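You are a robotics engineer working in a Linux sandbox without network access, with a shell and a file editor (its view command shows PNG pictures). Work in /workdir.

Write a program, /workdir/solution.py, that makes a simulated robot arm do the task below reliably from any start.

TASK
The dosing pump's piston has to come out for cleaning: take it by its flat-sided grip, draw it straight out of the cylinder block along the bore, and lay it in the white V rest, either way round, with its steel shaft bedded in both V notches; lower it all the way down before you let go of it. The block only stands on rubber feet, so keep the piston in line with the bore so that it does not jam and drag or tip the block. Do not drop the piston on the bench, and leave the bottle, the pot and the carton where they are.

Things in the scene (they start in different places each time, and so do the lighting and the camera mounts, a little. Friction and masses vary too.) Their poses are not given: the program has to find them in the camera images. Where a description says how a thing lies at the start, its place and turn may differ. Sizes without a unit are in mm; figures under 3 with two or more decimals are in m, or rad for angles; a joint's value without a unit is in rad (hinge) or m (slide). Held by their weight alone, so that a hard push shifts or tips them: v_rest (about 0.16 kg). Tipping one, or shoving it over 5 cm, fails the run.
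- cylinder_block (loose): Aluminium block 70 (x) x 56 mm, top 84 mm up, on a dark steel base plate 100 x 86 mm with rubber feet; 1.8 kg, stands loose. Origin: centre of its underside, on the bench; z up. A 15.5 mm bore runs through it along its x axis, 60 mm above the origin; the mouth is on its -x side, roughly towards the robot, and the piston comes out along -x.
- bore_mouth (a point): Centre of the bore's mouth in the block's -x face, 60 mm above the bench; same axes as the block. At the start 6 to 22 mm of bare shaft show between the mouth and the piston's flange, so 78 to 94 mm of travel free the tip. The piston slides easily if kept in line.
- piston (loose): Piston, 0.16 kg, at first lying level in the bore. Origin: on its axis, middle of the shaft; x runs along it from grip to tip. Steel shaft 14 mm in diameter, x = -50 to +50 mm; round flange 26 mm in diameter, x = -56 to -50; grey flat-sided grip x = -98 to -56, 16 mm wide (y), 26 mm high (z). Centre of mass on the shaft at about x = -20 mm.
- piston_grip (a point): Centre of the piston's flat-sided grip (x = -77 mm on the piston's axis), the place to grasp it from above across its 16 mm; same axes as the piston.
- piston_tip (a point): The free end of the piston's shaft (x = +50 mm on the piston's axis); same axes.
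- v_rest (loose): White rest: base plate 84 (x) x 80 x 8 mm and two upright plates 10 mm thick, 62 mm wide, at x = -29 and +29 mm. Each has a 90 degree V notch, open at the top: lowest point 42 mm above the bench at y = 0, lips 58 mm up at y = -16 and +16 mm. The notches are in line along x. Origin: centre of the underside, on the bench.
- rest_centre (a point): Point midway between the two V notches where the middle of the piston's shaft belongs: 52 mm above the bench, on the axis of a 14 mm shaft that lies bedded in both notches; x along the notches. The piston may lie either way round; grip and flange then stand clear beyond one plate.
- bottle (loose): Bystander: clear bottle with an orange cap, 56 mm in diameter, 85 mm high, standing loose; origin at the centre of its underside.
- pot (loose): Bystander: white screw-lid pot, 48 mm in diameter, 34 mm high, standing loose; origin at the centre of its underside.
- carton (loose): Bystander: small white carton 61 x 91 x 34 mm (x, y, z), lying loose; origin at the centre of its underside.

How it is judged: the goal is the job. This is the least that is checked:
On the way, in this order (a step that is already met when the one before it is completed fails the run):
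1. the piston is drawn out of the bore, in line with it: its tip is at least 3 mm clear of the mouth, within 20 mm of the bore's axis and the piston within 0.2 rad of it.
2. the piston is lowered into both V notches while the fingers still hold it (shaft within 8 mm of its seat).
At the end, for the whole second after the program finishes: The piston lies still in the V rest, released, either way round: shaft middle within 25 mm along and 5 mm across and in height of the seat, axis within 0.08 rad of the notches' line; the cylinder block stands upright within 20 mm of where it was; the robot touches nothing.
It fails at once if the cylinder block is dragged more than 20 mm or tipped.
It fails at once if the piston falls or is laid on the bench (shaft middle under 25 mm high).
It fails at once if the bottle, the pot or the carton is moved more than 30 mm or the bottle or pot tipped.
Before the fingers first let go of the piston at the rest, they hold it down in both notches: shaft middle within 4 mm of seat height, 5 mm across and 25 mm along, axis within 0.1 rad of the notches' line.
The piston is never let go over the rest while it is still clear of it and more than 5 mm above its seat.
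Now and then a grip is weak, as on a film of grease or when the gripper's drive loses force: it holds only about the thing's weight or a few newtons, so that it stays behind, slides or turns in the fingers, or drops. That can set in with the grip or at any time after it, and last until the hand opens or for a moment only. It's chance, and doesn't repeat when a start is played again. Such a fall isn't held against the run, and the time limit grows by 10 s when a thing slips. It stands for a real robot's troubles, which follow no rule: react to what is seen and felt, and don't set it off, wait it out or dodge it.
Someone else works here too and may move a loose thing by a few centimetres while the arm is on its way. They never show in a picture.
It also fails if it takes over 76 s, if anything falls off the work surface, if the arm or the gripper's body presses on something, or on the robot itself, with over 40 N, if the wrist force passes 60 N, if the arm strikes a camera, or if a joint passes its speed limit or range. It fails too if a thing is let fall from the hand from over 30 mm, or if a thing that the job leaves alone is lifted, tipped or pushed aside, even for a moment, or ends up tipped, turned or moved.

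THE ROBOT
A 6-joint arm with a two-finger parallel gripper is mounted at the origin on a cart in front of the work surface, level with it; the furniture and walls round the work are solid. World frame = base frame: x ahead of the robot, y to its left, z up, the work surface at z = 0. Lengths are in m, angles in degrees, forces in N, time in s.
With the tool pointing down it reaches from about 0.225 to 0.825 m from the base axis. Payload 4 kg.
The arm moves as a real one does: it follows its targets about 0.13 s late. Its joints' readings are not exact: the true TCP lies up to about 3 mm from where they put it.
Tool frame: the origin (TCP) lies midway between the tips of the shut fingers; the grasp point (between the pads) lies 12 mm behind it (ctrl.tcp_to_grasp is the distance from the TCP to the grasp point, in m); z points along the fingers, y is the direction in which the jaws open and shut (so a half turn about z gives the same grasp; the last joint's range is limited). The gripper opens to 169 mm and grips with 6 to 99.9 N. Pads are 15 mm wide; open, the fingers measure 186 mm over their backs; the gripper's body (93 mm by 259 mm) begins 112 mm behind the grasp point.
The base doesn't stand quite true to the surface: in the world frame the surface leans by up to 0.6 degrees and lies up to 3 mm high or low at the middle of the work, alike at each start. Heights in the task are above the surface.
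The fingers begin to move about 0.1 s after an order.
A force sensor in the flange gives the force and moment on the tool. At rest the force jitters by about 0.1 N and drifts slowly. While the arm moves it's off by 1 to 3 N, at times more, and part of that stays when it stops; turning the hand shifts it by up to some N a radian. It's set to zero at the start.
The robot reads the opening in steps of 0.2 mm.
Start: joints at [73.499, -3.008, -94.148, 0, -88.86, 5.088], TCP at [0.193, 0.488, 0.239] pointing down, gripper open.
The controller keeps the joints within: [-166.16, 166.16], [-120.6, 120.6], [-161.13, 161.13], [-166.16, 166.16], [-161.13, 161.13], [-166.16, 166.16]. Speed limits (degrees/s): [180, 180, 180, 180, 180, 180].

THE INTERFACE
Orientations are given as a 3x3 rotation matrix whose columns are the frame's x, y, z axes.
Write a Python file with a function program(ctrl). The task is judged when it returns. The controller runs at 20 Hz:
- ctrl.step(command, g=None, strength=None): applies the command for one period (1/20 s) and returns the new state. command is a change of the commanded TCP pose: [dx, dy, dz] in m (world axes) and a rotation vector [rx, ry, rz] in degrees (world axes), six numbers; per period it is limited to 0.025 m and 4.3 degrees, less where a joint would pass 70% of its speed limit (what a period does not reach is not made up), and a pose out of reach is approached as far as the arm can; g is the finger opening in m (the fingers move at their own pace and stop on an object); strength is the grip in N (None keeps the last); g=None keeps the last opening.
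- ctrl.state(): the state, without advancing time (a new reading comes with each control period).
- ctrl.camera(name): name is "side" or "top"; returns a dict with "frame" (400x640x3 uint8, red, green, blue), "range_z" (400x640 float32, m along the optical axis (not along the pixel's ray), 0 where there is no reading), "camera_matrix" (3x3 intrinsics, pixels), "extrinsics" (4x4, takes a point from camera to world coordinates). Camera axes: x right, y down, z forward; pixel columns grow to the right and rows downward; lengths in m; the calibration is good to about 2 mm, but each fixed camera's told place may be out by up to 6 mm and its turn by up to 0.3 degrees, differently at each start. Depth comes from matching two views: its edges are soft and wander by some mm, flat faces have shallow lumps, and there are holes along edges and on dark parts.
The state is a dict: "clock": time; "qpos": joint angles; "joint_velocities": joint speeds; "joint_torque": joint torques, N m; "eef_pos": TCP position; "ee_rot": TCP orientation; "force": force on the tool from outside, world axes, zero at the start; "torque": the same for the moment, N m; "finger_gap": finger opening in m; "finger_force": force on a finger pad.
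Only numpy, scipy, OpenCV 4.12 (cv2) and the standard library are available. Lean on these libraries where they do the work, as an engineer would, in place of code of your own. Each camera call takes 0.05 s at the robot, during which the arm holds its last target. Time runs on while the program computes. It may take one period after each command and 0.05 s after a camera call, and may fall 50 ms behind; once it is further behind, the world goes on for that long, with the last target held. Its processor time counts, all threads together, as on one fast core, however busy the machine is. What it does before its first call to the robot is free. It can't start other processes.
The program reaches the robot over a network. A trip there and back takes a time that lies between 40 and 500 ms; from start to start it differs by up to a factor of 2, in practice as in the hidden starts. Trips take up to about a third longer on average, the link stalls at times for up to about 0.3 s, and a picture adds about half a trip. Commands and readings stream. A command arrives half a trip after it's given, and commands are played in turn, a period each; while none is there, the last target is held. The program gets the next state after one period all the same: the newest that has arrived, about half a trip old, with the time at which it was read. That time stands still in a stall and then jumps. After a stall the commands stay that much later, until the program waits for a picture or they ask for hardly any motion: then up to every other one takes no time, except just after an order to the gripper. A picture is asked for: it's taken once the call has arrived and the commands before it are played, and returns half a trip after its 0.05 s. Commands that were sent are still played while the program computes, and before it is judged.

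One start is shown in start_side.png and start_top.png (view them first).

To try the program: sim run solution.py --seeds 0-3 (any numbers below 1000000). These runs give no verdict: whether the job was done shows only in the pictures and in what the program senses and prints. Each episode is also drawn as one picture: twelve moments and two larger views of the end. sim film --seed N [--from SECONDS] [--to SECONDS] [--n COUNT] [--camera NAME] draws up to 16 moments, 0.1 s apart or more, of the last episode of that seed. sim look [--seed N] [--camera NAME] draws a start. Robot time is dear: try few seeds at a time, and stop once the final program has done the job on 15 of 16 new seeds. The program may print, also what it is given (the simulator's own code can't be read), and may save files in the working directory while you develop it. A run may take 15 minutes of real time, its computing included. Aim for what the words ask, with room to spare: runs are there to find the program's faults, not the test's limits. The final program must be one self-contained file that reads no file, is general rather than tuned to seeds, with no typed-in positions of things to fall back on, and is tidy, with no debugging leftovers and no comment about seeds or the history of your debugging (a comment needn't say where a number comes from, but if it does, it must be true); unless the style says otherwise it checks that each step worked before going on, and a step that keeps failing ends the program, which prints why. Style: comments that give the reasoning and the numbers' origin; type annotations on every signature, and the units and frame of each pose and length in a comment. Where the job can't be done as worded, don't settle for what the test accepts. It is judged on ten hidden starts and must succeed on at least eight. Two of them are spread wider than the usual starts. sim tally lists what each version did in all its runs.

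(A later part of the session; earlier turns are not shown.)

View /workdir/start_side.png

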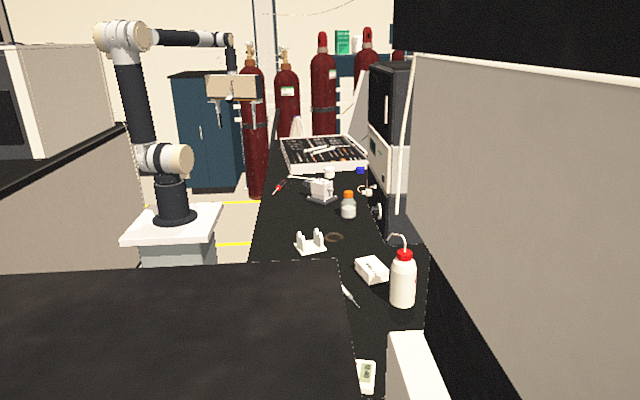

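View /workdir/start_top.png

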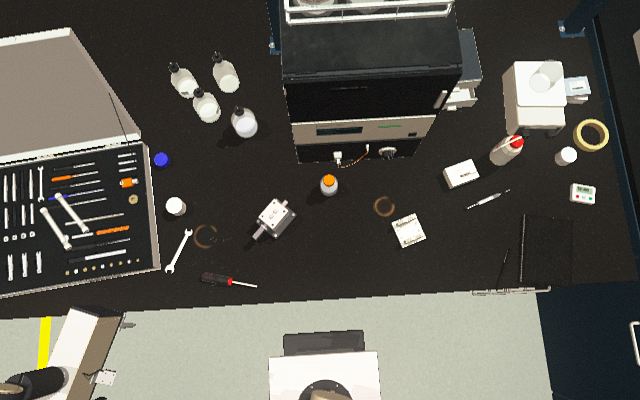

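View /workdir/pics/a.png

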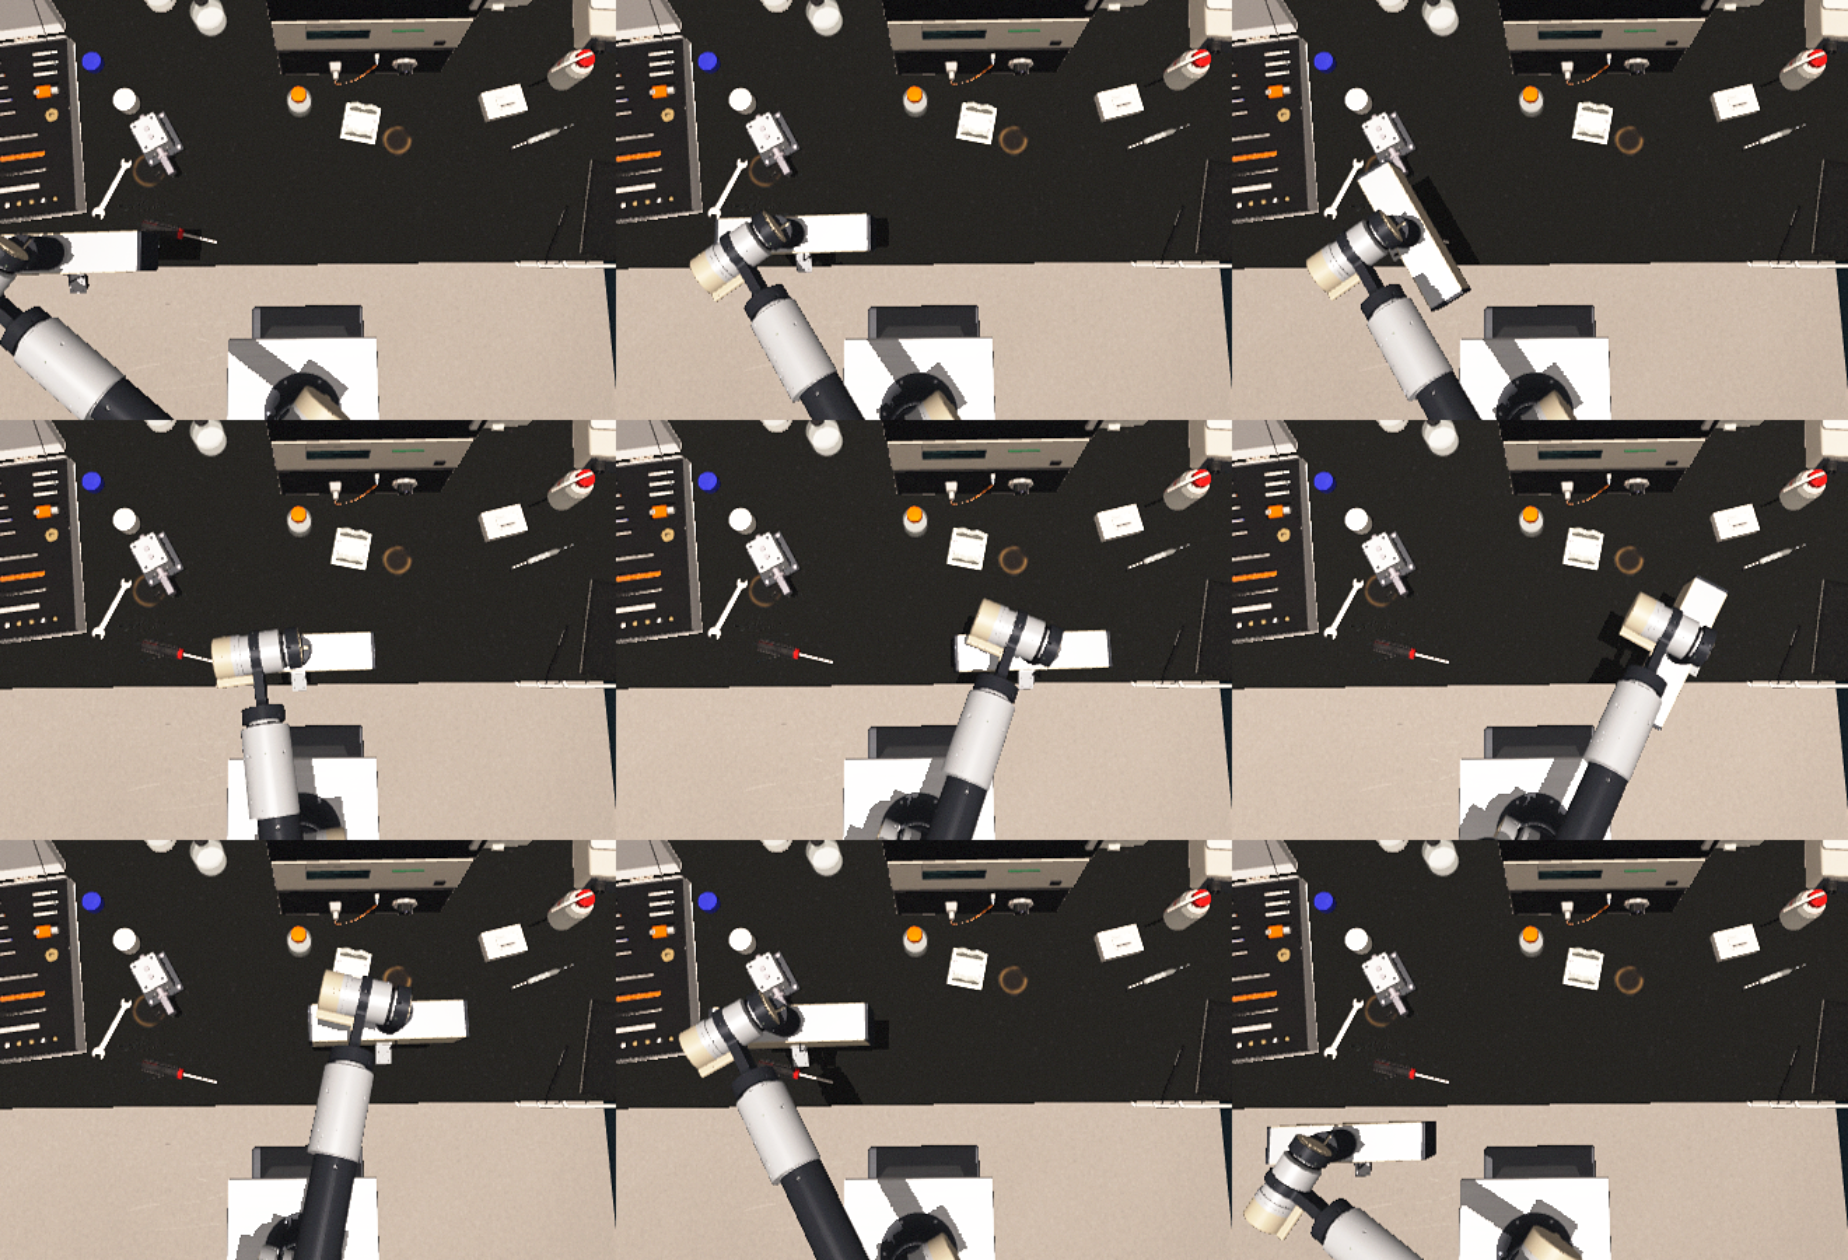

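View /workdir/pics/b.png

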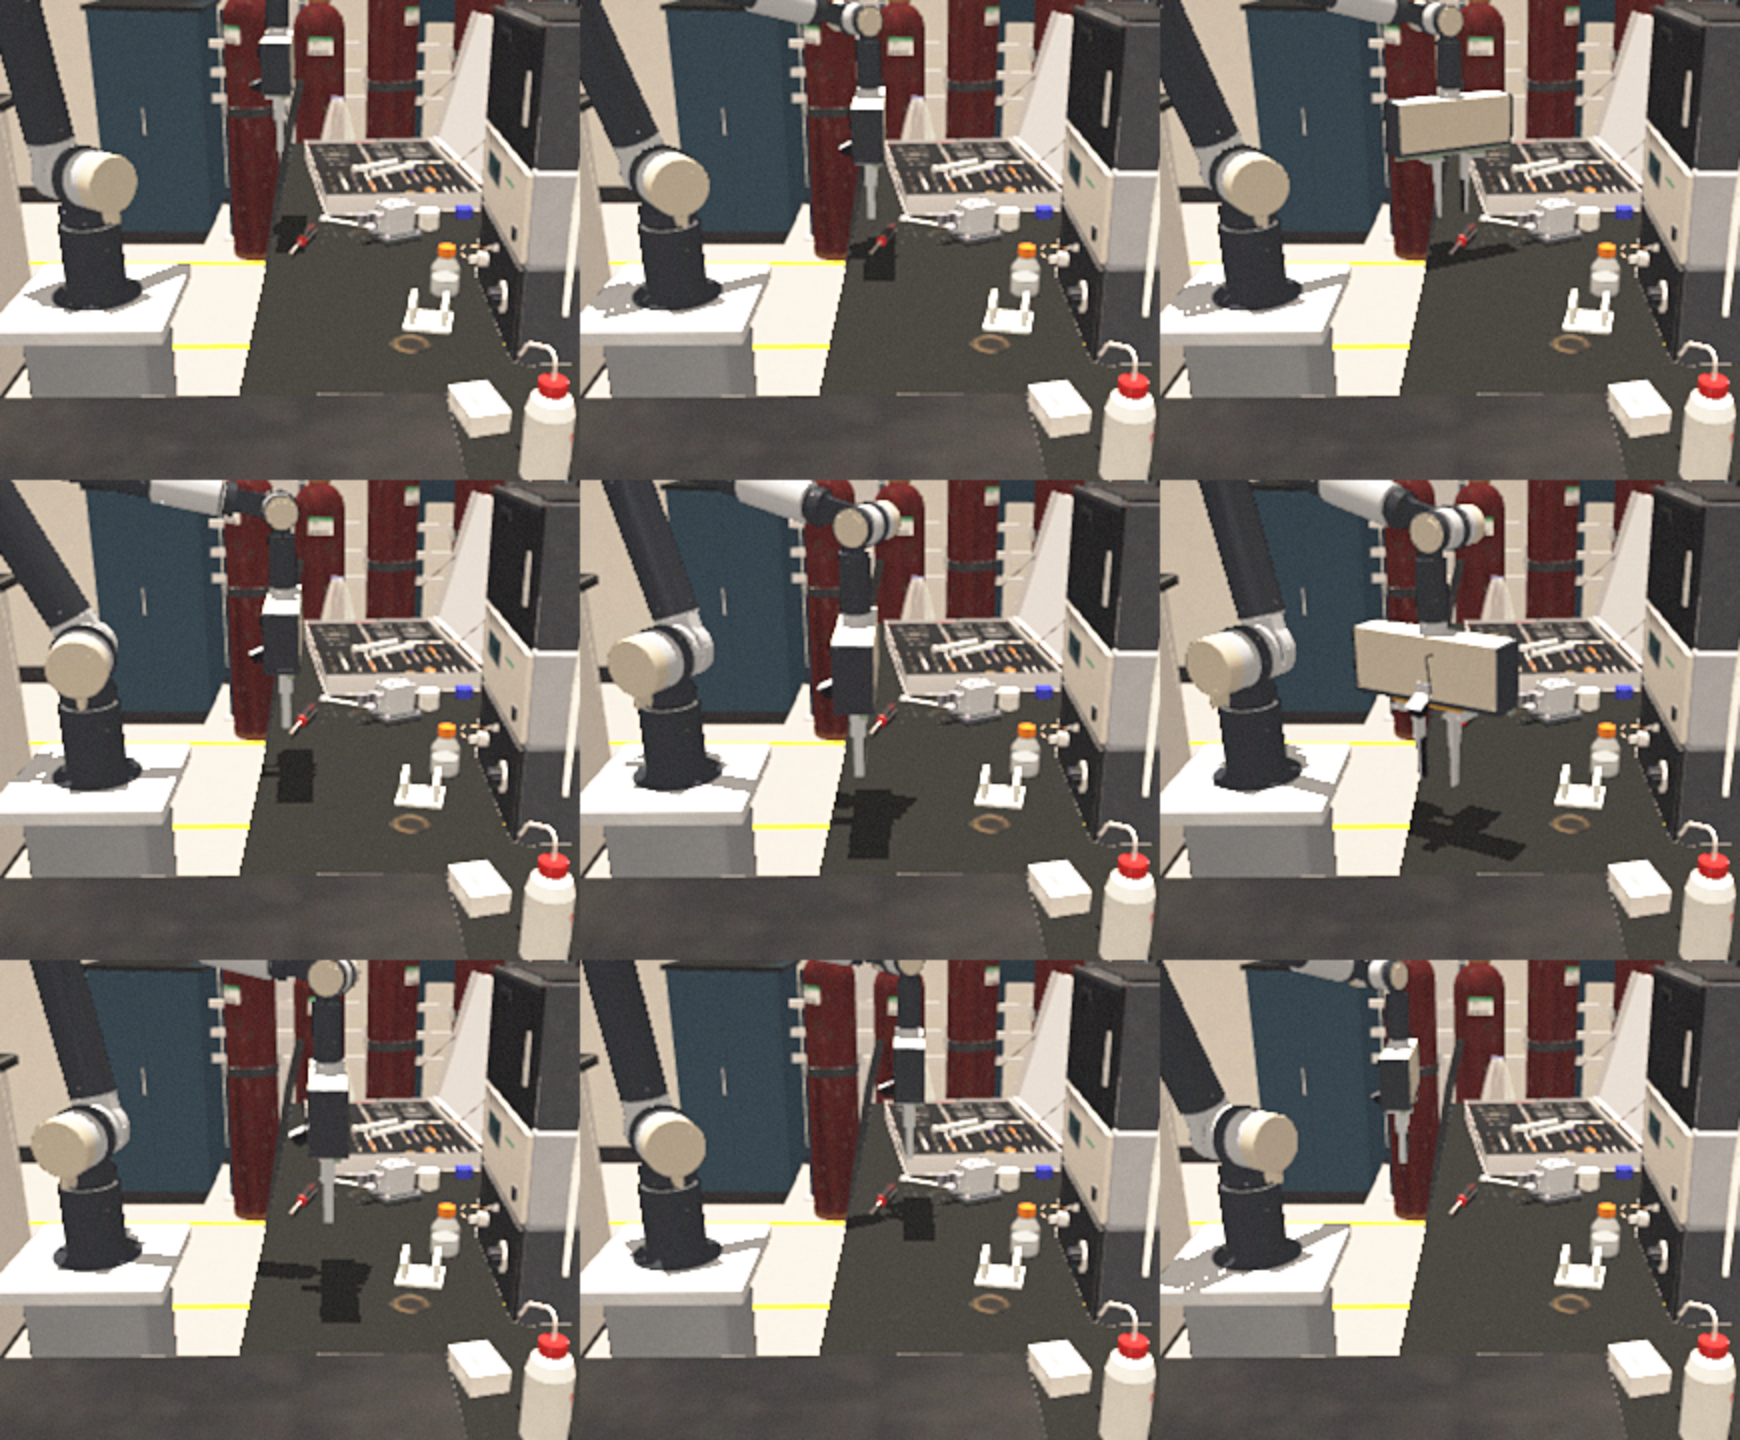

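```bash
cd /workdir; cat > per.py <<'E'
from __future__ import annotations
from typing import Any, Callable
import cv2
import numpy as np
from scipy.ndimage import map_coordinates
from scipy.optimize import least_squares
from scipy.spatial.transform import Rotation
Array = np.ndarray

def box(x, y, z):
    return np.array([[a, b, c] for a in x for b in y for c in z], float) / 1000

def rod(x, radius):
    turn = np.linspace(0, 2 * np.pi, 16, endpoint=False)
    return np.array([[a, radius * np.cos(t), radius * np.sin(t)] for a in x for t in turn]) / 1000

def turned(yaw, pitch=0.0):
    return Rotation.from_euler("ZY", [yaw, pitch]).as_matrix()

class View:
    def __init__(self, shot):
        self.grey = shot["frame"].astype(np.float32).mean(axis=2)
        self.range = shot["range_z"]
        self.lens = shot["camera_matrix"]
        self.rot = shot["extrinsics"][:3, :3]
        self.pos = shot["extrinsics"][:3, 3]
    def project(self, points):
        local = (points - self.pos) @ self.rot
        return (local @ self.lens.T)[..., :2] / local[..., 2:]
    def cloud(self):
        rows, cols = np.nonzero(self.range > 0)
        rays = np.c_[cols, rows, np.ones(len(rows))] @ np.linalg.inv(self.lens).T
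        return (rays * self.range[rows, cols, None]) @ self.rot.T + self.pos
    def hidden(self, points):
        nearest = cv2.erode(np.where(self.range > 0, self.range, 9).astype(np.float32), np.ones((5, 5)))
        return sample(nearest, self.project(points), 0) < (points - self.pos) @ self.rot[:, 2] - 0.07

def sample(image, pixels, order=1):
    return map_coordinates(image, [pixels[..., 1], pixels[..., 0]], order=order, mode="nearest")

def fit_bench(cloud):
    reach = np.hypot(cloud[:, 0], cloud[:, 1])
    near = cloud[(reach > 0.3) & (reach < 0.75) & (cloud[:,0]>0.25) & (np.abs(cloud[:, 2]) < 0.025)][::5]
    terms = np.c_[near[:, :2], np.ones(len(near))]
    return least_squares(lambda c: terms @ c - near[:, 2], np.zeros(3), jac=lambda c: terms, loss="cauchy", f_scale=0.004).x

CELL=0.004
AREA=np.array([0.2,-0.6]); SIZE=(160,300)
def height_map(cloud, plane):
    height = cloud[:, 2] - cloud[:, :2] @ plane[:2] - plane[2]
    cells = np.round((cloud[:, :2] - AREA) / CELL).astype(int)
    keep = np.all((cells >= 0) & (cells < SIZE), axis=1) & (height < 0.15)
    grid = np.zeros(SIZE, np.float32)
    np.maximum.at(grid, tuple(cells[keep].T), height[keep].astype(np.float32))
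    return grid

def search(grid, solids, margin, yaws):
    half = int(max(np.linalg.norm(s[:, :2], axis=1).max() for s in solids) / CELL) + 3
    best=[]
    for yaw in yaws:
        tpl = np.zeros((2*half+1,)*2, np.float32); mask=np.zeros_like(tpl)
        for s in sorted(solids, key=lambda s: s[:, 2].max()):
            hull = cv2.convexHull(np.round(((s @ turned(yaw).T)[:, 1::-1] / CELL + half) * 16).astype(np.int32))
            cv2.fillConvexPoly(tpl, hull, float(s[:, 2].max()), shift=4)
        mask = cv2.dilate((tpl>0).astype(np.float32), np.ones((margin,margin)))
        tpl=cv2.GaussianBlur(tpl,(0,0),1.2)
        cost = cv2.matchTemplate(grid, tpl, cv2.TM_SQDIFF, mask=mask)/ (tpl**2*mask).sum()
        low,_,at,_=cv2.minMaxLoc(cost)
        best.append((low,*(AREA+(np.array(at[::-1])+half)*CELL),yaw))
    return min(best)

def outline(view, solids):
    pixels = [view.project(s).astype(np.float32) for s in solids]
    hulls = [cv2.convexHull(p, returnPoints=False)[:, 0] for p in pixels]
    first = np.cumsum([0] + [len(s) for s in solids])
    mix, normals = [], []
    for k, (pix, hull) in enumerate(zip(pixels, hulls)):
        for a, b in zip(hull, np.roll(hull, -1)):
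            side = pix[b] - pix[a]
            length = np.linalg.norm(side)
            if length<1e-3: continue
            normal = np.array([side[1], -side[0]]) / length
            count=int(length+0.5)
            for t in (np.arange(count) + 0.5) / max(count,1):
                probe = tuple(map(float, pix[a] + t * side + 0.3*normal))
                if all(cv2.pointPolygonTest(pixels[j][hulls[j]], probe, False) < 0 for j in range(len(solids)) if j != k):
                    row = np.zeros(first[-1]); row[first[k] + a], row[first[k] + b] = 1 - t, t
                    mix.append(row); normals.append(normal)
    return np.array(mix), np.array(normals)

def fit(view, model, guess, reaches=(4,2,1.5), dbg=None):
    pose = np.array(guess, float)
    for reach in reaches:
        solids = model(pose)
        mix, normals = outline(view, solids)
        seen = ~view.hidden(mix @ np.vstack(solids))
        mix, normals = mix[seen], normals[seen]
        start = view.project(mix @ np.vstack(solids))
        steps = np.arange(-reach - 0.75, reach + 0.76, 0.25)
        profile = sample(view.grey, start[:, None] + steps[:, None] * normals[:, None])
        fall = profile[:, :-6] - profile[:, 6:]
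        peak = fall.max(axis=1)
        at = steps[3:-3]
        weight = np.clip(fall - 0.6 * peak[:, None], 0, None) * (np.abs(at - at[fall.argmax(axis=1), None]) <= 1) + 1e-9
        found = weight @ at / weight.sum(axis=1)
        sharp = peak > 25
        def misfit(p):
            return np.sum((view.project(mix @ np.vstack(model(p))) - start) * normals, axis=1) - found
        pose = least_squares(lambda p: misfit(p)[sharp], pose, loss="cauchy", f_scale=0.1+0.15*reach, x_scale="jac", max_nfev=12).x
    r=misfit(pose)
    good = sharp & (np.abs(r) < 0.8)
    if dbg is not None: dbg.append((start+found[:,None]*normals, view.project(mix @ np.vstack(model(pose))), good, r))
    return pose, good.sum() / len(seen), seen.mean()

BLOCK=[box((-35,35),(-28,28),(14,84)),box((-50,50),(-43,43),(0,14)),box((-97,-35),(-8,8),(47,73))]
REST=[box((-42,42),(-40,40),(0,8))]+[box((x-5,x+5),(y0,y1),(8,58)) for x in (-29,29) for y0,y1 in ((-31,-16),(16,31))]+[box((x-5,x+5),(-31,31),(8,42)) for x in (-29,29)]
def stand(solids,p,plane):
    o=np.array([p[0],p[1],plane@[p[0],p[1],1]]);R=turned(p[2])
    return [s@R.T+o for s in solids]
def block_model(plane):
    return lambda p: stand([box((-35,35),(-28,28),(84,)),box((-83-p[3]*1e3,-41-p[3]*1e3),(-8,8),(72,))],p,plane)
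def draw(shot,dbg,S=10,half=32):
    c=np.round(dbg[-1][1].mean(0)).astype(int)
    im=cv2.copyMakeBorder(shot['frame'][...,::-1],half,half,half,half,0)
    im=cv2.resize(im[c[1]:c[1]+2*half,c[0]:c[0]+2*half],None,fx=S,fy=S,interpolation=0)
    f,m,g,r=dbg[-1]
    for a,b,k in zip(f,m,g):
        cv2.circle(im,tuple(np.round((a-c+half+.5)*S).astype(int)),1,(0,200,0) if k else (0,0,255),-1)
        cv2.circle(im,tuple(np.round((b-c+half+.5)*S).astype(int)),1,(255,0,0),-1)
    return im
E
cat > t1.py <<'E'
from per import *
import pickle,glob,time
np.set_printoptions(precision=2,suppress=True,linewidth=200)
shots=[c for f in sorted(glob.glob('data/cap*')) for c in pickle.load(open(f,'rb')) if c['name']=='top']+[c for c in pickle.load(open('data/exp1.pkl','rb'))[1] if c['name']=='top']
ims=[]
for i,c in enumerate(shots):
    t0=time.process_time();v=View(c);cl=v.cloud();pl=fit_bench(cl);g=height_map(cl,pl);t1=time.process_time()
    b=search(g,BLOCK,3,np.radians(np.arange(-90,91,10)));r=search(g,REST,3,np.radians(np.arange(-90,90,10)));t2=time.process_time()
    d=[];pb,q,s=fit(v,block_model(pl),[*b[1:],.014],dbg=d)
    d2=[];pr,q2,s2=fit(v,lambda p:stand(REST,p,pl),r[1:],dbg=d2);t3=time.process_time()
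    k=[1e3,1e3,57.3]
    print(np.degrees(pl[:2]),'%.1f'%(pl@[.5,0,1]*1e3),'%.2f'%b[0],b[1:]*np.array(k),pb*(k+[1e3]),'%.2f |'%q,'%.2f'%r[0],r[1:]*np.array(k),pr*k,'%.2f'%q2,np.array([t1-t0,t2-t1,t3-t2]))
    if i in(0,3,6): ims.append(np.vstack([draw(c,d),draw(c,d2)]))
cv2.imwrite('pics/a.png',np.hstack(ims))
E
OMP_NUM_THREADS=1 python3 t1.py
```

View /workdir/pics/a.png

```text
[-0.33 -0.11] -1.0 0.14 [576. 272.  40.] [574.72 273.95  43.8   17.11] 0.90 | 0.19 [564. -96.  10.] [564.52 -95.8   14.47] 0.99 [0.23 0.58 0.05]
[-0.34 -0.12] -1.0 0.11 [576. 272.  40.] [574.71 273.94  43.78  17.02] 0.90 | 0.20 [564. -96.  10.] [564.5  -95.79  14.47] 0.99 [0.15 0.56 0.05]
[-0.29 -0.12] -1.0 0.11 [572. 272.  40.] [574.69 273.92  43.79  17.11] 0.90 | 0.20 [564. -96.  10.] [564.5  -95.79  14.46] 0.99 [0.04 0.51 0.04]
[-0.39 -0.32] 3.2 0.13 [596. 176. -20.] [595.24 178.39 -19.93   8.5 ] 0.88 | 0.22 [ 528. -204.   20.] [ 530.79 -207.26   17.83] 0.95 [0.04 0.5  0.05]
[-0.4  -0.35] 3.1 0.12 [596. 176. -20.] [595.28 178.39 -19.9    8.62] 0.89 | 0.20 [ 528. -204.   20.] [ 530.79 -207.27   17.81] 0.95 [0.05 0.52 0.05]
[-0.38 -0.32] 3.2 0.11 [596. 176. -20.] [595.22 178.31 -19.93   8.62] 0.89 | 0.17 [ 532. -208.   20.] [ 530.79 -207.25   17.83] 0.95 [0.05 0.52 0.05]
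[-0.33 -0.52] 3.7 0.10 [584. 316.  30.] [588.1  317.2   29.19  15.41] 0.92 | 0.25 [ 616. -144.  -10.] [ 619.73 -142.72  -11.53] 0.86 [0.04 0.5  0.05]
[-0.38 -0.51] 3.9 0.12 [584. 316.  30.] [588.01 317.21  29.21  15.41] 0.93 | 0.22 [ 616. -144.  -10.] [ 619.72 -142.76  -11.54] 0.85 [0.05 0.49 0.05]
[-0.34 -0.53] 3.6 0.13 [584. 316.  30.] [588.11 317.31  29.22  15.42] 0.93 | 0.22 [ 620. -140.  -10.] [ 619.76 -142.77  -11.53] 0.86 [0.04 0.5  0.05]
[-0.32 -0.53] 3.8 0.15 [584. 316.  30.] [584. 316.  30.  14.] 0.46 | 0.23 [ 616. -144.  -10.] [ 619.72 -142.76  -11.54] 0.85 [0.04 0.5  0.04]
[-0.39 -0.54] 3.6 0.13 [584. 316.  30.] [588.13 317.29  29.21  15.41] 0.93 | 0.22 [ 604. -120.  -10.] [ 607.01 -121.3   -11.44] 0.86 [0.05 0.51 0.05]
[-0.43 -0.54] 3.8 0.15 [584. 316.  30.] [588.13 317.24  29.18  15.49] 0.93 | 0.24 [ 604. -120.  -10.] [ 607.01 -121.29  -11.42] 0.86 [0.04 0.5  0.05]
[-0.4  -0.55] 3.8 0.12 [584. 316.  30.] [588.15 317.21  29.16  15.48] 0.93 | 0.22 [ 604. -120.  -10.] [ 606.98 -121.27  -11.44] 0.86 [0.04 0.52 0.05]
[-0.36 -0.53] 3.9 0.12 [588. 316.  30.] [588.08 317.23  29.22  15.44] 0.93 | 0.56 [352. 288.   0.] [346.17 299.42  -3.06] 0.09 [0.04 0.48 0.05]
[-0.4  -0.53] 3.8 0.24 [588. 316.  30.] [588. 316.  30.  14.] 0.54 | 0.24 [ 604. -120.  -10.] [ 607.   -121.3   -11.44] 0.86 [0.04 0.49 0.04]
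[-0.39 -0.53] 3.7 0.13 [584. 316.  30.] [588.1  317.28  29.22  15.43] 0.93 | 0.24 [ 604. -120.  -10.] [ 607.02 -121.31  -11.42] 0.86 [0.04 0.5  0.05]
```

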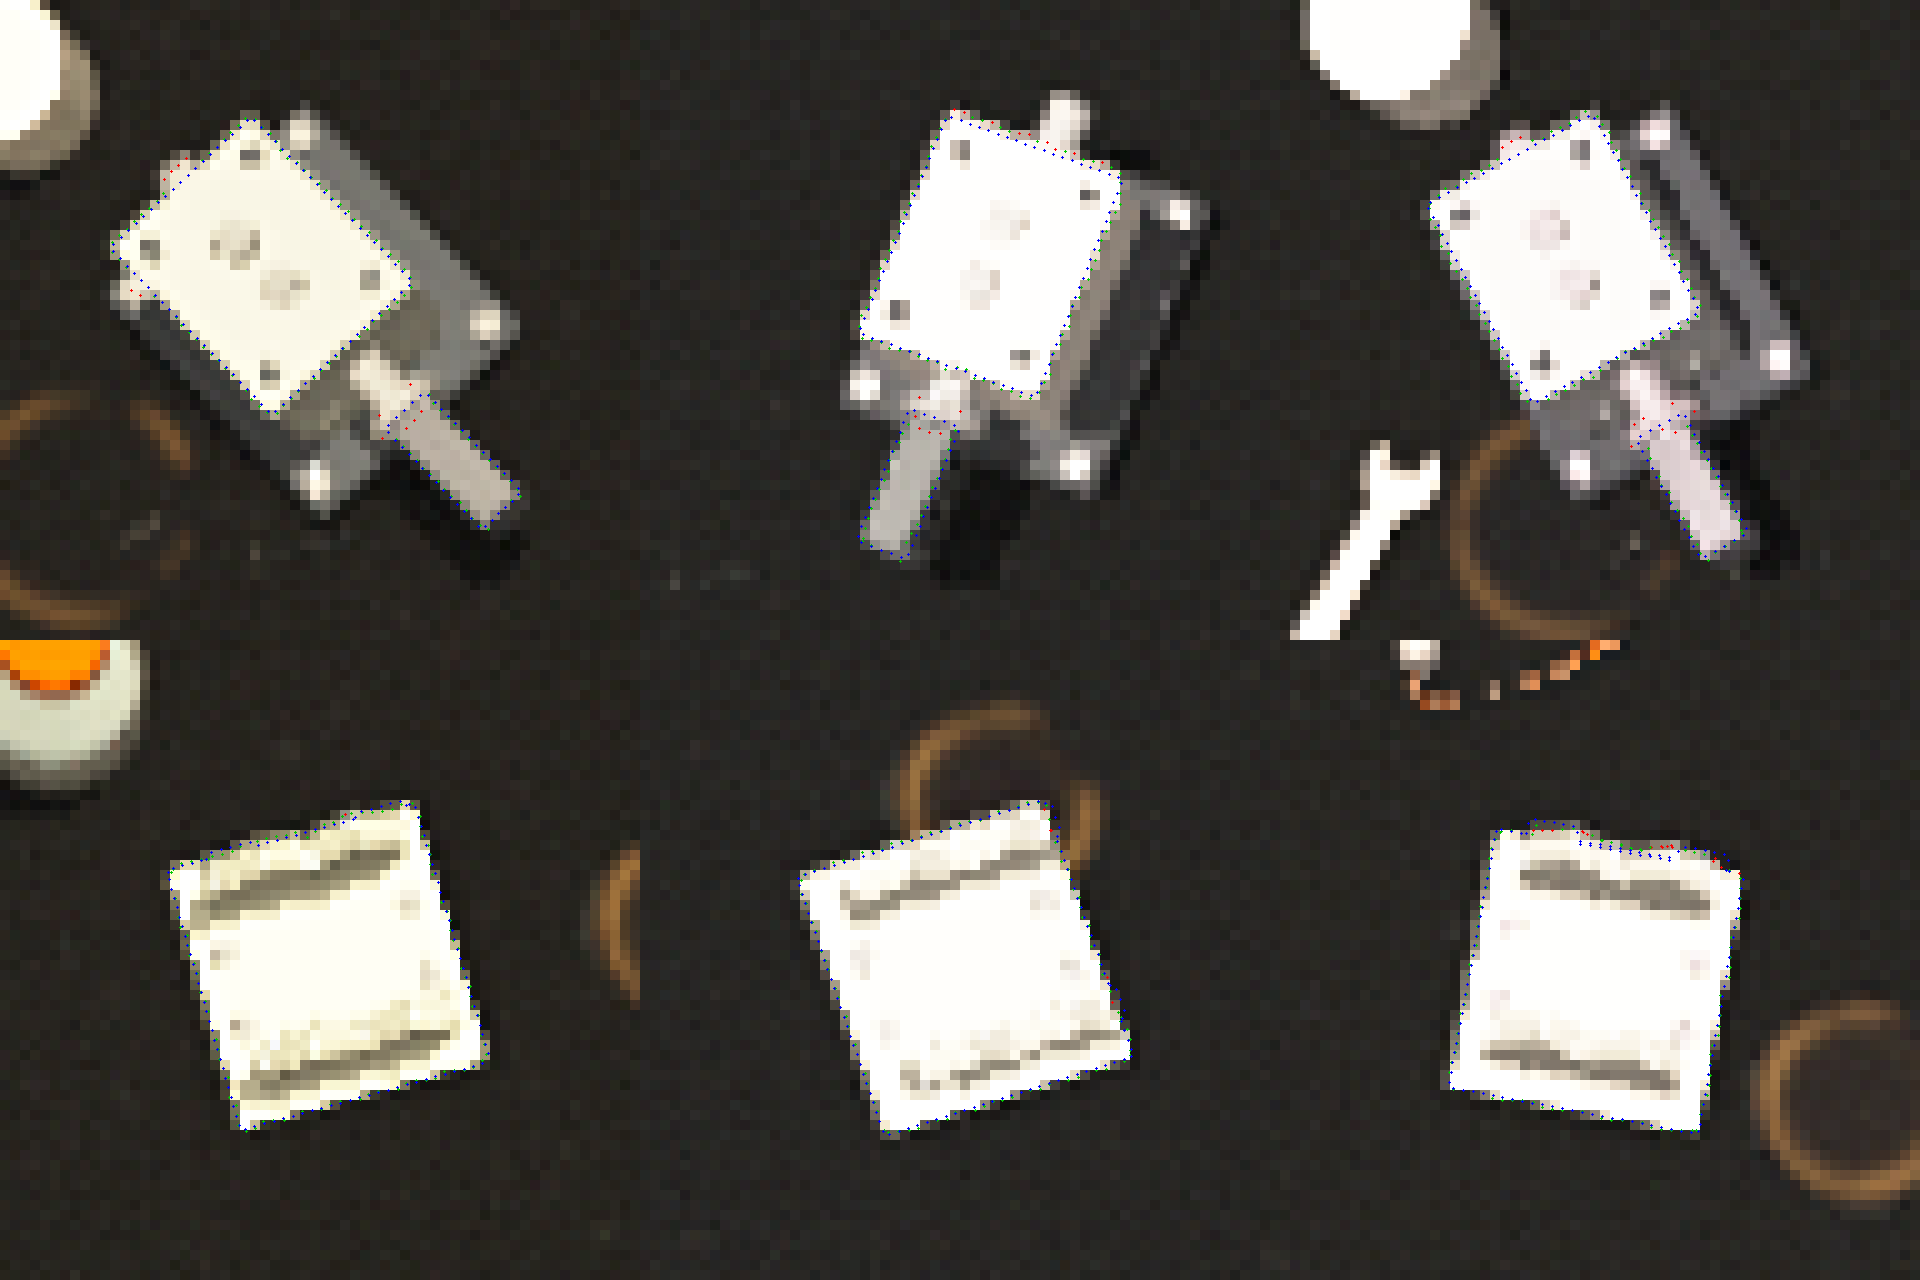

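```bash
cd /workdir; cat > t2.py <<'E'
from per import *
import pickle
np.set_printoptions(precision=2,suppress=True,linewidth=200)
shots=[c for c in pickle.load(open('data/exp1.pkl','rb'))[1] if c['name']=='top']
ims=[]
for i,c in enumerate(shots[1:]):
    v=View(c);s=c['state'];L=(v.cloud()-s['eef_pos'])@s['ee_rot']
    m=(abs(L[:,0])<.02)&(L[:,1]>.06)&(L[:,1]<.11)&(L[:,2]<-.18)&(L[:,2]>-.3)
    h=np.median(L[m,2]) if m.any() else np.nan
    h0=-0.232
    model=lambda p:[box((p[0]*1e3-p[2]*1e3,p[0]*1e3+p[2]*1e3),(0,p[1]*1e3),(h0*1e3,))@s['ee_rot'].T+s['eef_pos']]
    d=[];p,q,se=fit(v,model,[0,.125,.03],(5,3,1.5),d)
    print(s['eef_pos']*1e3,'%.1f'%(h*1e3),p*1e3,q,se)
    ims.append(draw(c,d,6,50))
cv2.imwrite('pics/a.png',np.vstack([np.hstack(ims[i:i+3]) for i in (0,3,6)]))
E
OMP_NUM_THREADS=1 python3 t2.py
```

View /workdir/pics/a.png

```text
[332.12 358.97 200.44] -244.4 [  1.17 124.1   30.47] 0.7542857142857143 0.9028571428571428
[361.95 199.1  100.21] -245.3 [  1.05 126.69  31.09] 0.8024691358024691 0.845679012345679
[361.96 199.07 100.16] -244.8 [  2.34 126.74  30.41] 0.6419753086419753 0.8333333333333334
[361.85  -1.   100.23] -245.3 [  0. 125.  30.] 0.3291139240506329 0.7784810126582279
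[ 362.08 -200.98  100.21] -245.5 [  0. 125.  30.] 0.25949367088607594 0.6392405063291139
[ 361.95 -250.89  100.2 ] -245.8 [ -5.   128.85  28.85] 0.3032258064516129 0.45806451612903226
[ 441.9  -150.98  140.19] -245.7 [  3.11 130.72  31.21] 0.7261904761904762 0.75
[441.98 199.05 140.21] -244.8 [  2.2  126.64  30.99] 0.823170731707317 0.8475609756097561
[251.98 299.07 100.21] -244.4 [ -0.17 125.93  29.69] 0.754601226993865 0.8588957055214724
```

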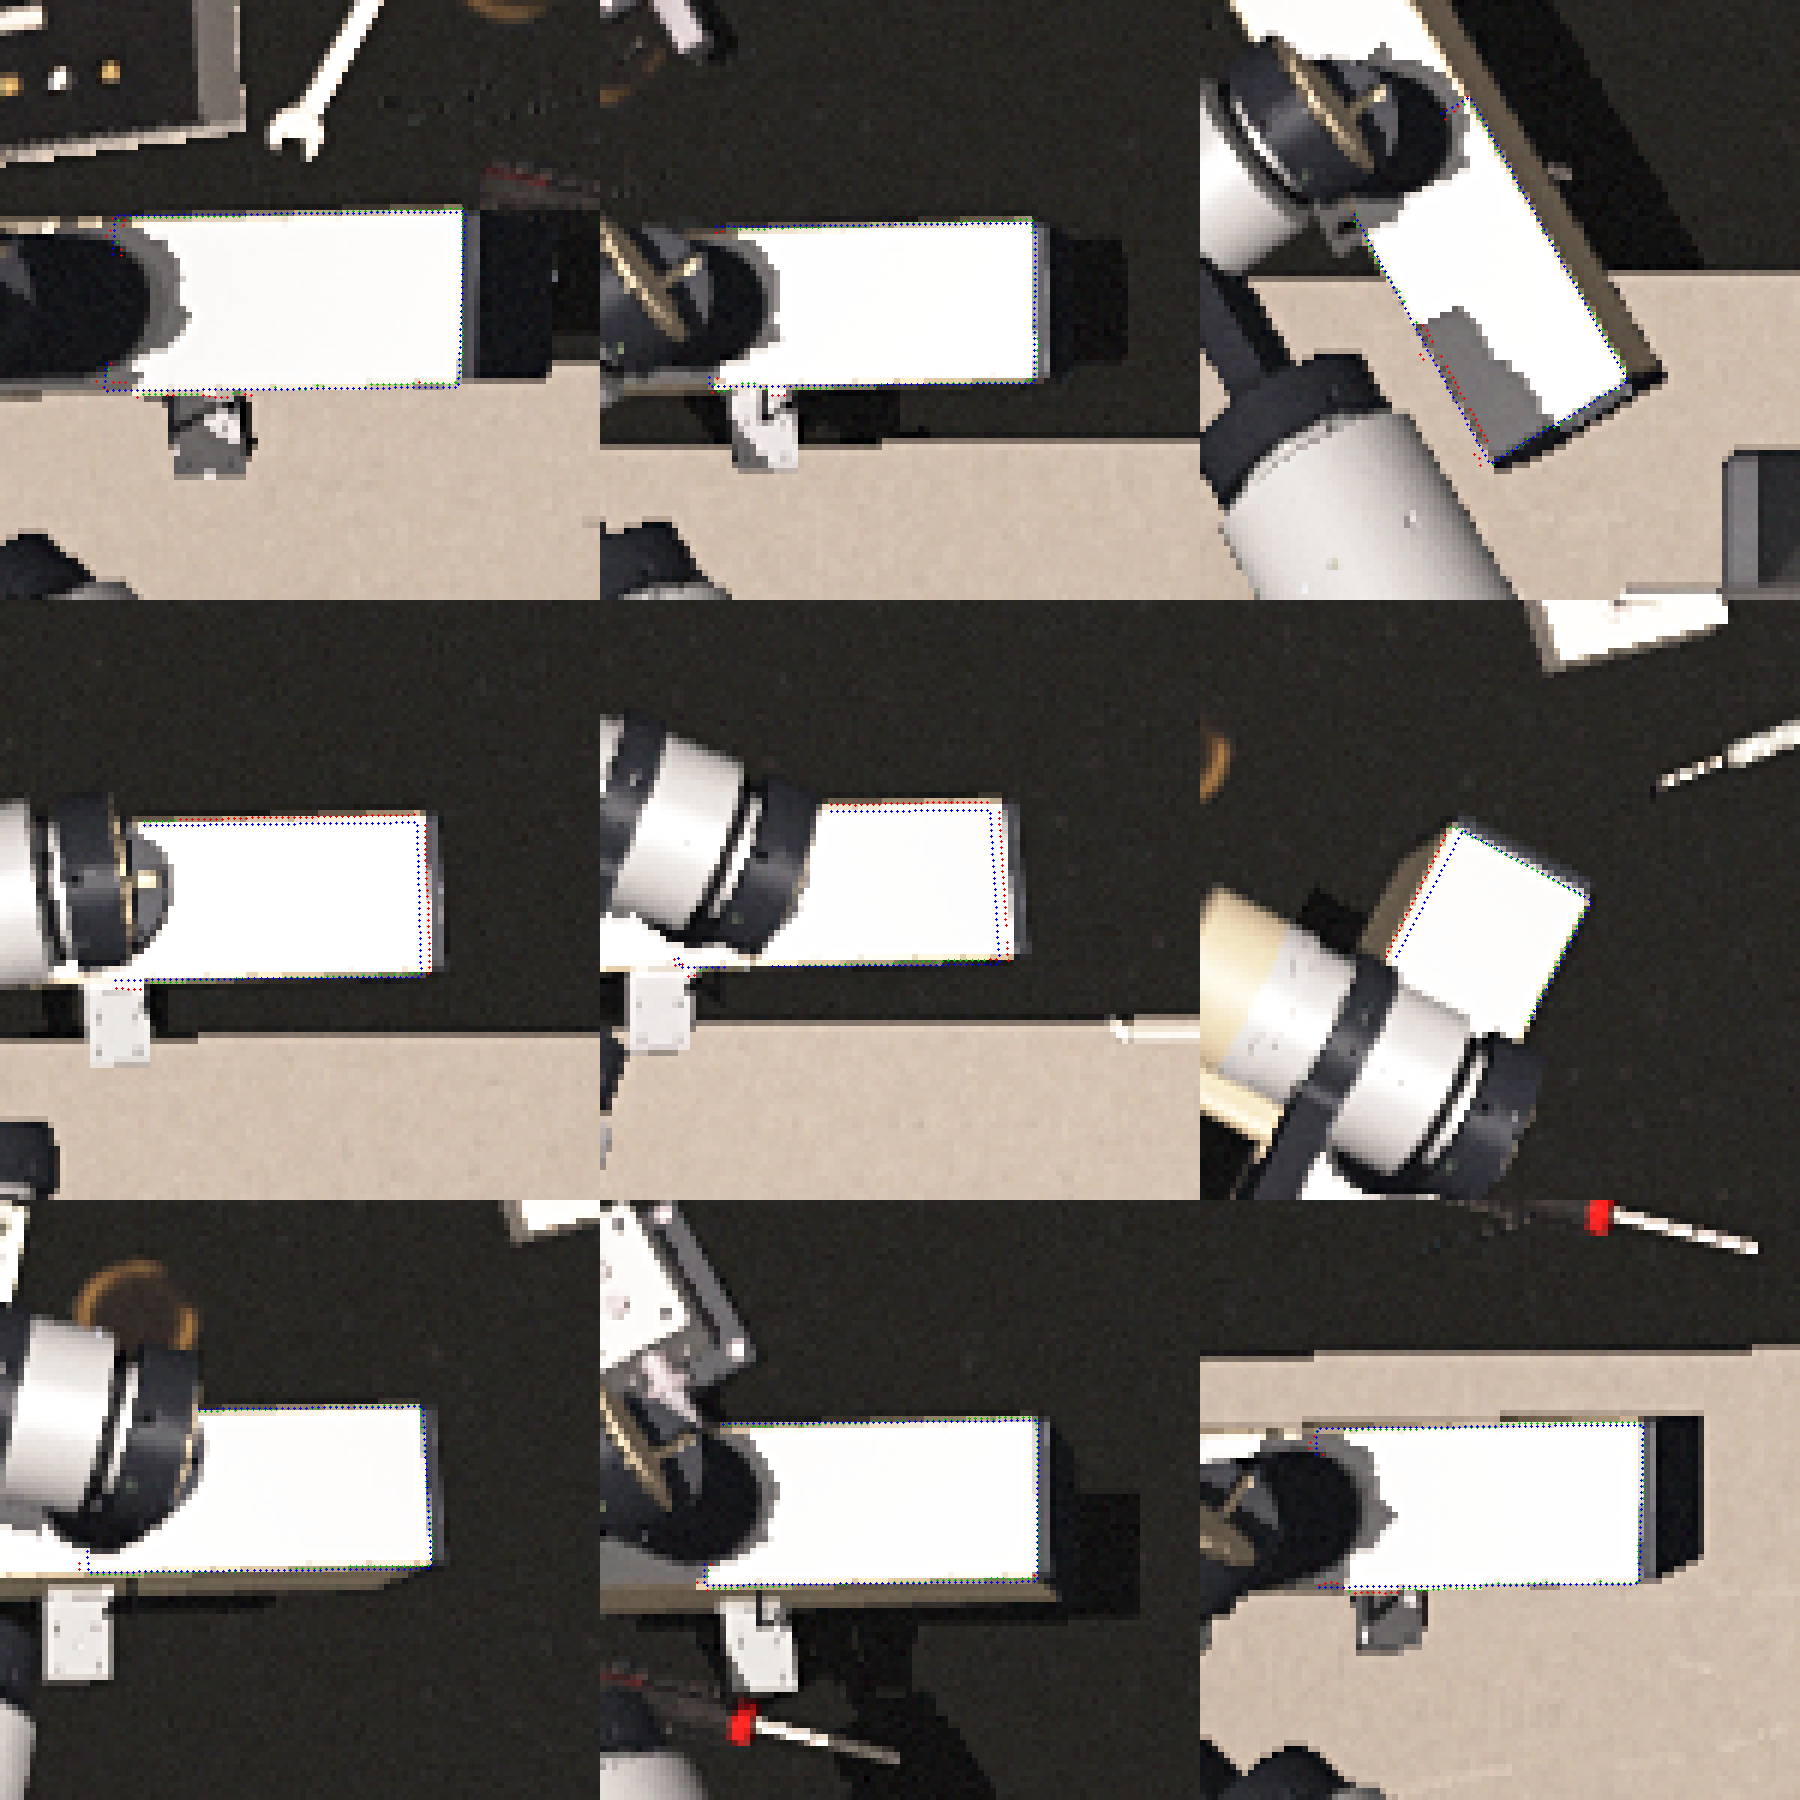

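```bash
cd /workdir; python3 - <<'E'
s=open('per.py').read()
s=s.replace('''        pose = least_squares(lambda p: misfit(p)[sharp], pose, loss="cauchy", f_scale=0.1+0.15*reach, x_scale="jac", max_nfev=12).x
''','''        error = misfit(pose)
        slope = np.array([misfit(pose + d) - error for d in 1e-4 * np.eye(len(pose))]).T / 1e-4
        change = np.zeros(len(pose))
        for scale in np.geomspace(reach, 0.3, 10):
            w = sharp / (1 + ((error + slope @ change) / scale) ** 2)
            change = -np.linalg.solve(slope.T * w @ slope + 10 * np.eye(len(pose)), slope.T * w @ error)
        pose = pose + change
''')
s=s.replace("REST=[box((-42,42),(-40,40),(0,8))]+[box((x-5,x+5),(y0,y1),(8,58)) for x in (-29,29) for y0,y1 in ((-31,-16),(16,31))]+[box((x-5,x+5),(-31,31),(8,42)) for x in (-29,29)]",
"REST=[box((-42,42),(-40,40),(0,8))]+[np.array([[x+d,s*y,z] for d in (-5,5) for y,z in ((0,8),(0,42),(16,58),(31,58),(31,8))])/1000 for x in (-29,29) for s in (-1,1)]")
open('per.py','w').write(s)
E
cat > t2.py <<'E'
from per import *
import pickle
np.set_printoptions(precision=2,suppress=True,linewidth=200)
shots=[c for c in pickle.load(open('data/exp1.pkl','rb'))[1] if c['name']=='top']
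for h0,b in ((-245,124.5),(-242,124.5),(-239,124.5),(-242,126)):
  print(h0,b)
  for i,c in enumerate(shots[1:]):
    v=View(c);s=c['state']
    model=lambda p:[box((-30.5,30.5),(-b,b),(h0,))@s['ee_rot'].T+s['eef_pos']+[p[0],p[1],0]]
    p,q,se=fit(v,model,[0,0],(5,3,1.5))
    print(s['eef_pos']*1e3,p*1e3,'%.2f %.2f'%(q,se))
E
OMP_NUM_THREADS=1 python3 t2.py;OMP_NUM_THREADS=1 python3 t1.py
```

```text
-245 124.5
[332.12 358.97 200.44] [ 0.08 -3.62] 0.51 0.79
[361.95 199.1  100.21] [ 0.17 -3.8 ] 0.54 0.70
[361.96 199.07 100.16] [-0.9  -4.02] 0.65 0.88
[361.85  -1.   100.23] [ 0.85 -3.46] 0.47 0.52
[ 362.08 -200.98  100.21] [ 1.5  -2.91] 0.51 0.65
[ 361.95 -250.89  100.2 ] [ 1.3  -1.97] 0.36 0.48
[ 441.9  -150.98  140.19] [ 1.08 -3.22] 0.59 0.70
[441.98 199.05 140.21] [ 0.57 -3.52] 0.49 0.61
[251.98 299.07 100.21] [-0.53 -4.86] 0.50 0.82
-242 124.5
[332.12 358.97 200.44] [ 0.21 -2.8 ] 0.52 0.78
[361.95 199.1  100.21] [ 0.3 -3.3] 0.52 0.69
[361.96 199.07 100.16] [-0.75 -3.45] 0.65 0.88
[361.85  -1.   100.23] [ 0.96 -3.7 ] 0.47 0.52
[ 362.08 -200.98  100.21] [ 1.54 -3.48] 0.50 0.65
[ 361.95 -250.89  100.2 ] [ 1.66 -2.75] 0.35 0.48
[ 441.9  -150.98  140.19] [ 1.41 -3.66] 0.59 0.70
[441.98 199.05 140.21] [ 0.95 -3.22] 0.49 0.61
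[251.98 299.07 100.21] [-0.66 -3.92] 0.50 0.82
-239 124.5
[332.12 358.97 200.44] [ 0.25 -1.75] 0.53 0.78
[361.95 199.1  100.21] [ 0.45 -2.77] 0.51 0.68
[361.96 199.07 100.16] [-0.63 -2.92] 0.65 0.88
[361.85  -1.   100.23] [ 1.07 -3.95] 0.47 0.52
[ 362.08 -200.98  100.21] [ 1.63 -4.06] 0.50 0.65
[ 361.95 -250.89  100.2 ] [ 2.1  -3.55] 0.34 0.48
[ 441.9  -150.98  140.19] [ 1.75 -4.05] 0.59 0.70
[441.98 199.05 140.21] [ 1.32 -2.89] 0.49 0.61
[251.98 299.07 100.21] [-0.82 -2.97] 0.51 0.82
-242 126
[332.12 358.97 200.44] [ 0.15 -1.17] 0.49 0.78
[361.95 199.1  100.21] [ 0.33 -1.98] 0.49 0.70
[361.96 199.07 100.16] [-0.56 -3.31] 0.63 0.88
[361.85  -1.   100.23] [ 0.96 -2.23] 0.46 0.52
[ 362.08 -200.98  100.21] [ 1.5 -3.1] 0.47 0.65
[ 361.95 -250.89  100.2 ] [ 0.45 -2.03] 0.34 0.48
[ 441.9  -150.98  140.19] [ 1.4  -3.27] 0.54 0.71
[441.98 199.05 140.21] [ 0.95 -1.7 ] 0.49 0.61
[251.98 299.07 100.21] [-0.73 -5.18] 0.41 0.82
[-0.33 -0.11] -1.0 0.14 [576. 272.  40.] [574.72 273.96  43.8   17.12] 0.90 | 0.17 [564. -96.  10.] [564.63 -95.78  14.48] 1.00 [0.14 0.67 0.02]
[-0.34 -0.12] -1.0 0.11 [576. 272.  40.] [574.72 273.95  43.78  17.03] 0.90 | 0.17 [564. -96.  10.] [564.61 -95.77  14.47] 1.00 [0.14 0.58 0.02]
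[-0.29 -0.12] -1.0 0.11 [572. 272.  40.] [574.7  273.93  43.79  17.12] 0.90 | 0.18 [564. -96.  20.] [564.61 -95.76  14.48] 1.00 [0.04 0.51 0.03]
[-0.39 -0.32] 3.2 0.13 [596. 176. -20.] [595.79 178.16 -19.95   9.1 ] 0.93 | 0.20 [ 528. -204.   20.] [ 530.79 -207.26   17.83] 0.95 [0.04 0.54 0.03]
[-0.4  -0.35] 3.1 0.12 [596. 176. -20.] [595.82 178.17 -19.93   9.22] 0.93 | 0.18 [ 528. -204.   20.] [ 530.79 -207.27   17.81] 0.95 [0.06 0.62 0.03]
[-0.38 -0.32] 3.2 0.11 [596. 176. -20.] [595.76 178.13 -19.94   9.21] 0.93 | 0.15 [ 532. -208.   20.] [ 530.79 -207.25   17.82] 0.95 [0.06 0.63 0.05]
[-0.33 -0.52] 3.7 0.10 [584. 316.  30.] [588.11 317.32  29.26  15.47] 0.92 | 0.22 [ 616. -144.  -10.] [ 619.45 -142.65  -11.5 ] 0.94 [0.06 0.61 0.02]
[-0.38 -0.51] 3.9 0.12 [584. 316.  30.] [588.04 317.28  29.26  15.46] 0.93 | 0.20 [ 616. -144.  -10.] [ 619.4  -142.68  -11.5 ] 0.94 [0.07 0.56 0.03]
[-0.34 -0.53] 3.6 0.13 [584. 316.  30.] [588.13 317.38  29.27  15.45] 0.93 | 0.19 [ 620. -140.  -10.] [ 619.46 -142.69  -11.49] 0.94 [0.04 0.52 0.03]
[-0.32 -0.53] 3.8 0.15 [584. 316.  30.] [588.07 317.32  28.92  10.9 ] 0.80 | 0.20 [ 620. -140.  -10.] [ 619.4  -142.68  -11.5 ] 0.94 [0.04 0.51 0.03]
[-0.39 -0.54] 3.6 0.13 [584. 316.  30.] [588.15 317.39  29.27  15.44] 0.93 | 0.19 [ 604. -120.  -10.] [ 606.75 -121.24  -11.39] 0.95 [0.05 0.54 0.03]
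[-0.43 -0.54] 3.8 0.15 [584. 316.  30.] [588.15 317.36  29.25  15.55] 0.93 | 0.22 [ 604. -124.  -10.] [ 606.75 -121.23  -11.39] 0.95 [0.04 0.52 0.03]
[-0.4  -0.55] 3.8 0.12 [584. 316.  30.] [588.16 317.36  29.25  15.56] 0.93 | 0.19 [ 604. -120.  -10.] [ 606.72 -121.21  -11.4 ] 0.95 [0.04 0.56 0.03]
[-0.36 -0.53] 3.9 0.12 [588. 316.  30.] [588.09 317.31  29.27  15.48] 0.93 | 0.54 [ 604. -128.    0.] [ 606.54 -121.14  -11.47] 0.54 [0.04 0.52 0.03]
[-0.4  -0.53] 3.8 0.24 [588. 316.  30.] [588.51 317.1   29.79  10.59] 0.66 | 0.21 [ 604. -120.  -10.] [ 606.72 -121.24  -11.39] 0.94 [0.04 0.56 0.03]
[-0.39 -0.53] 3.7 0.13 [584. 316.  30.] [588.12 317.36  29.26  15.49] 0.93 | 0.21 [ 604. -120.  -10.] [ 606.74 -121.25  -11.38] 0.95 [0.04 0.51 0.02]
```

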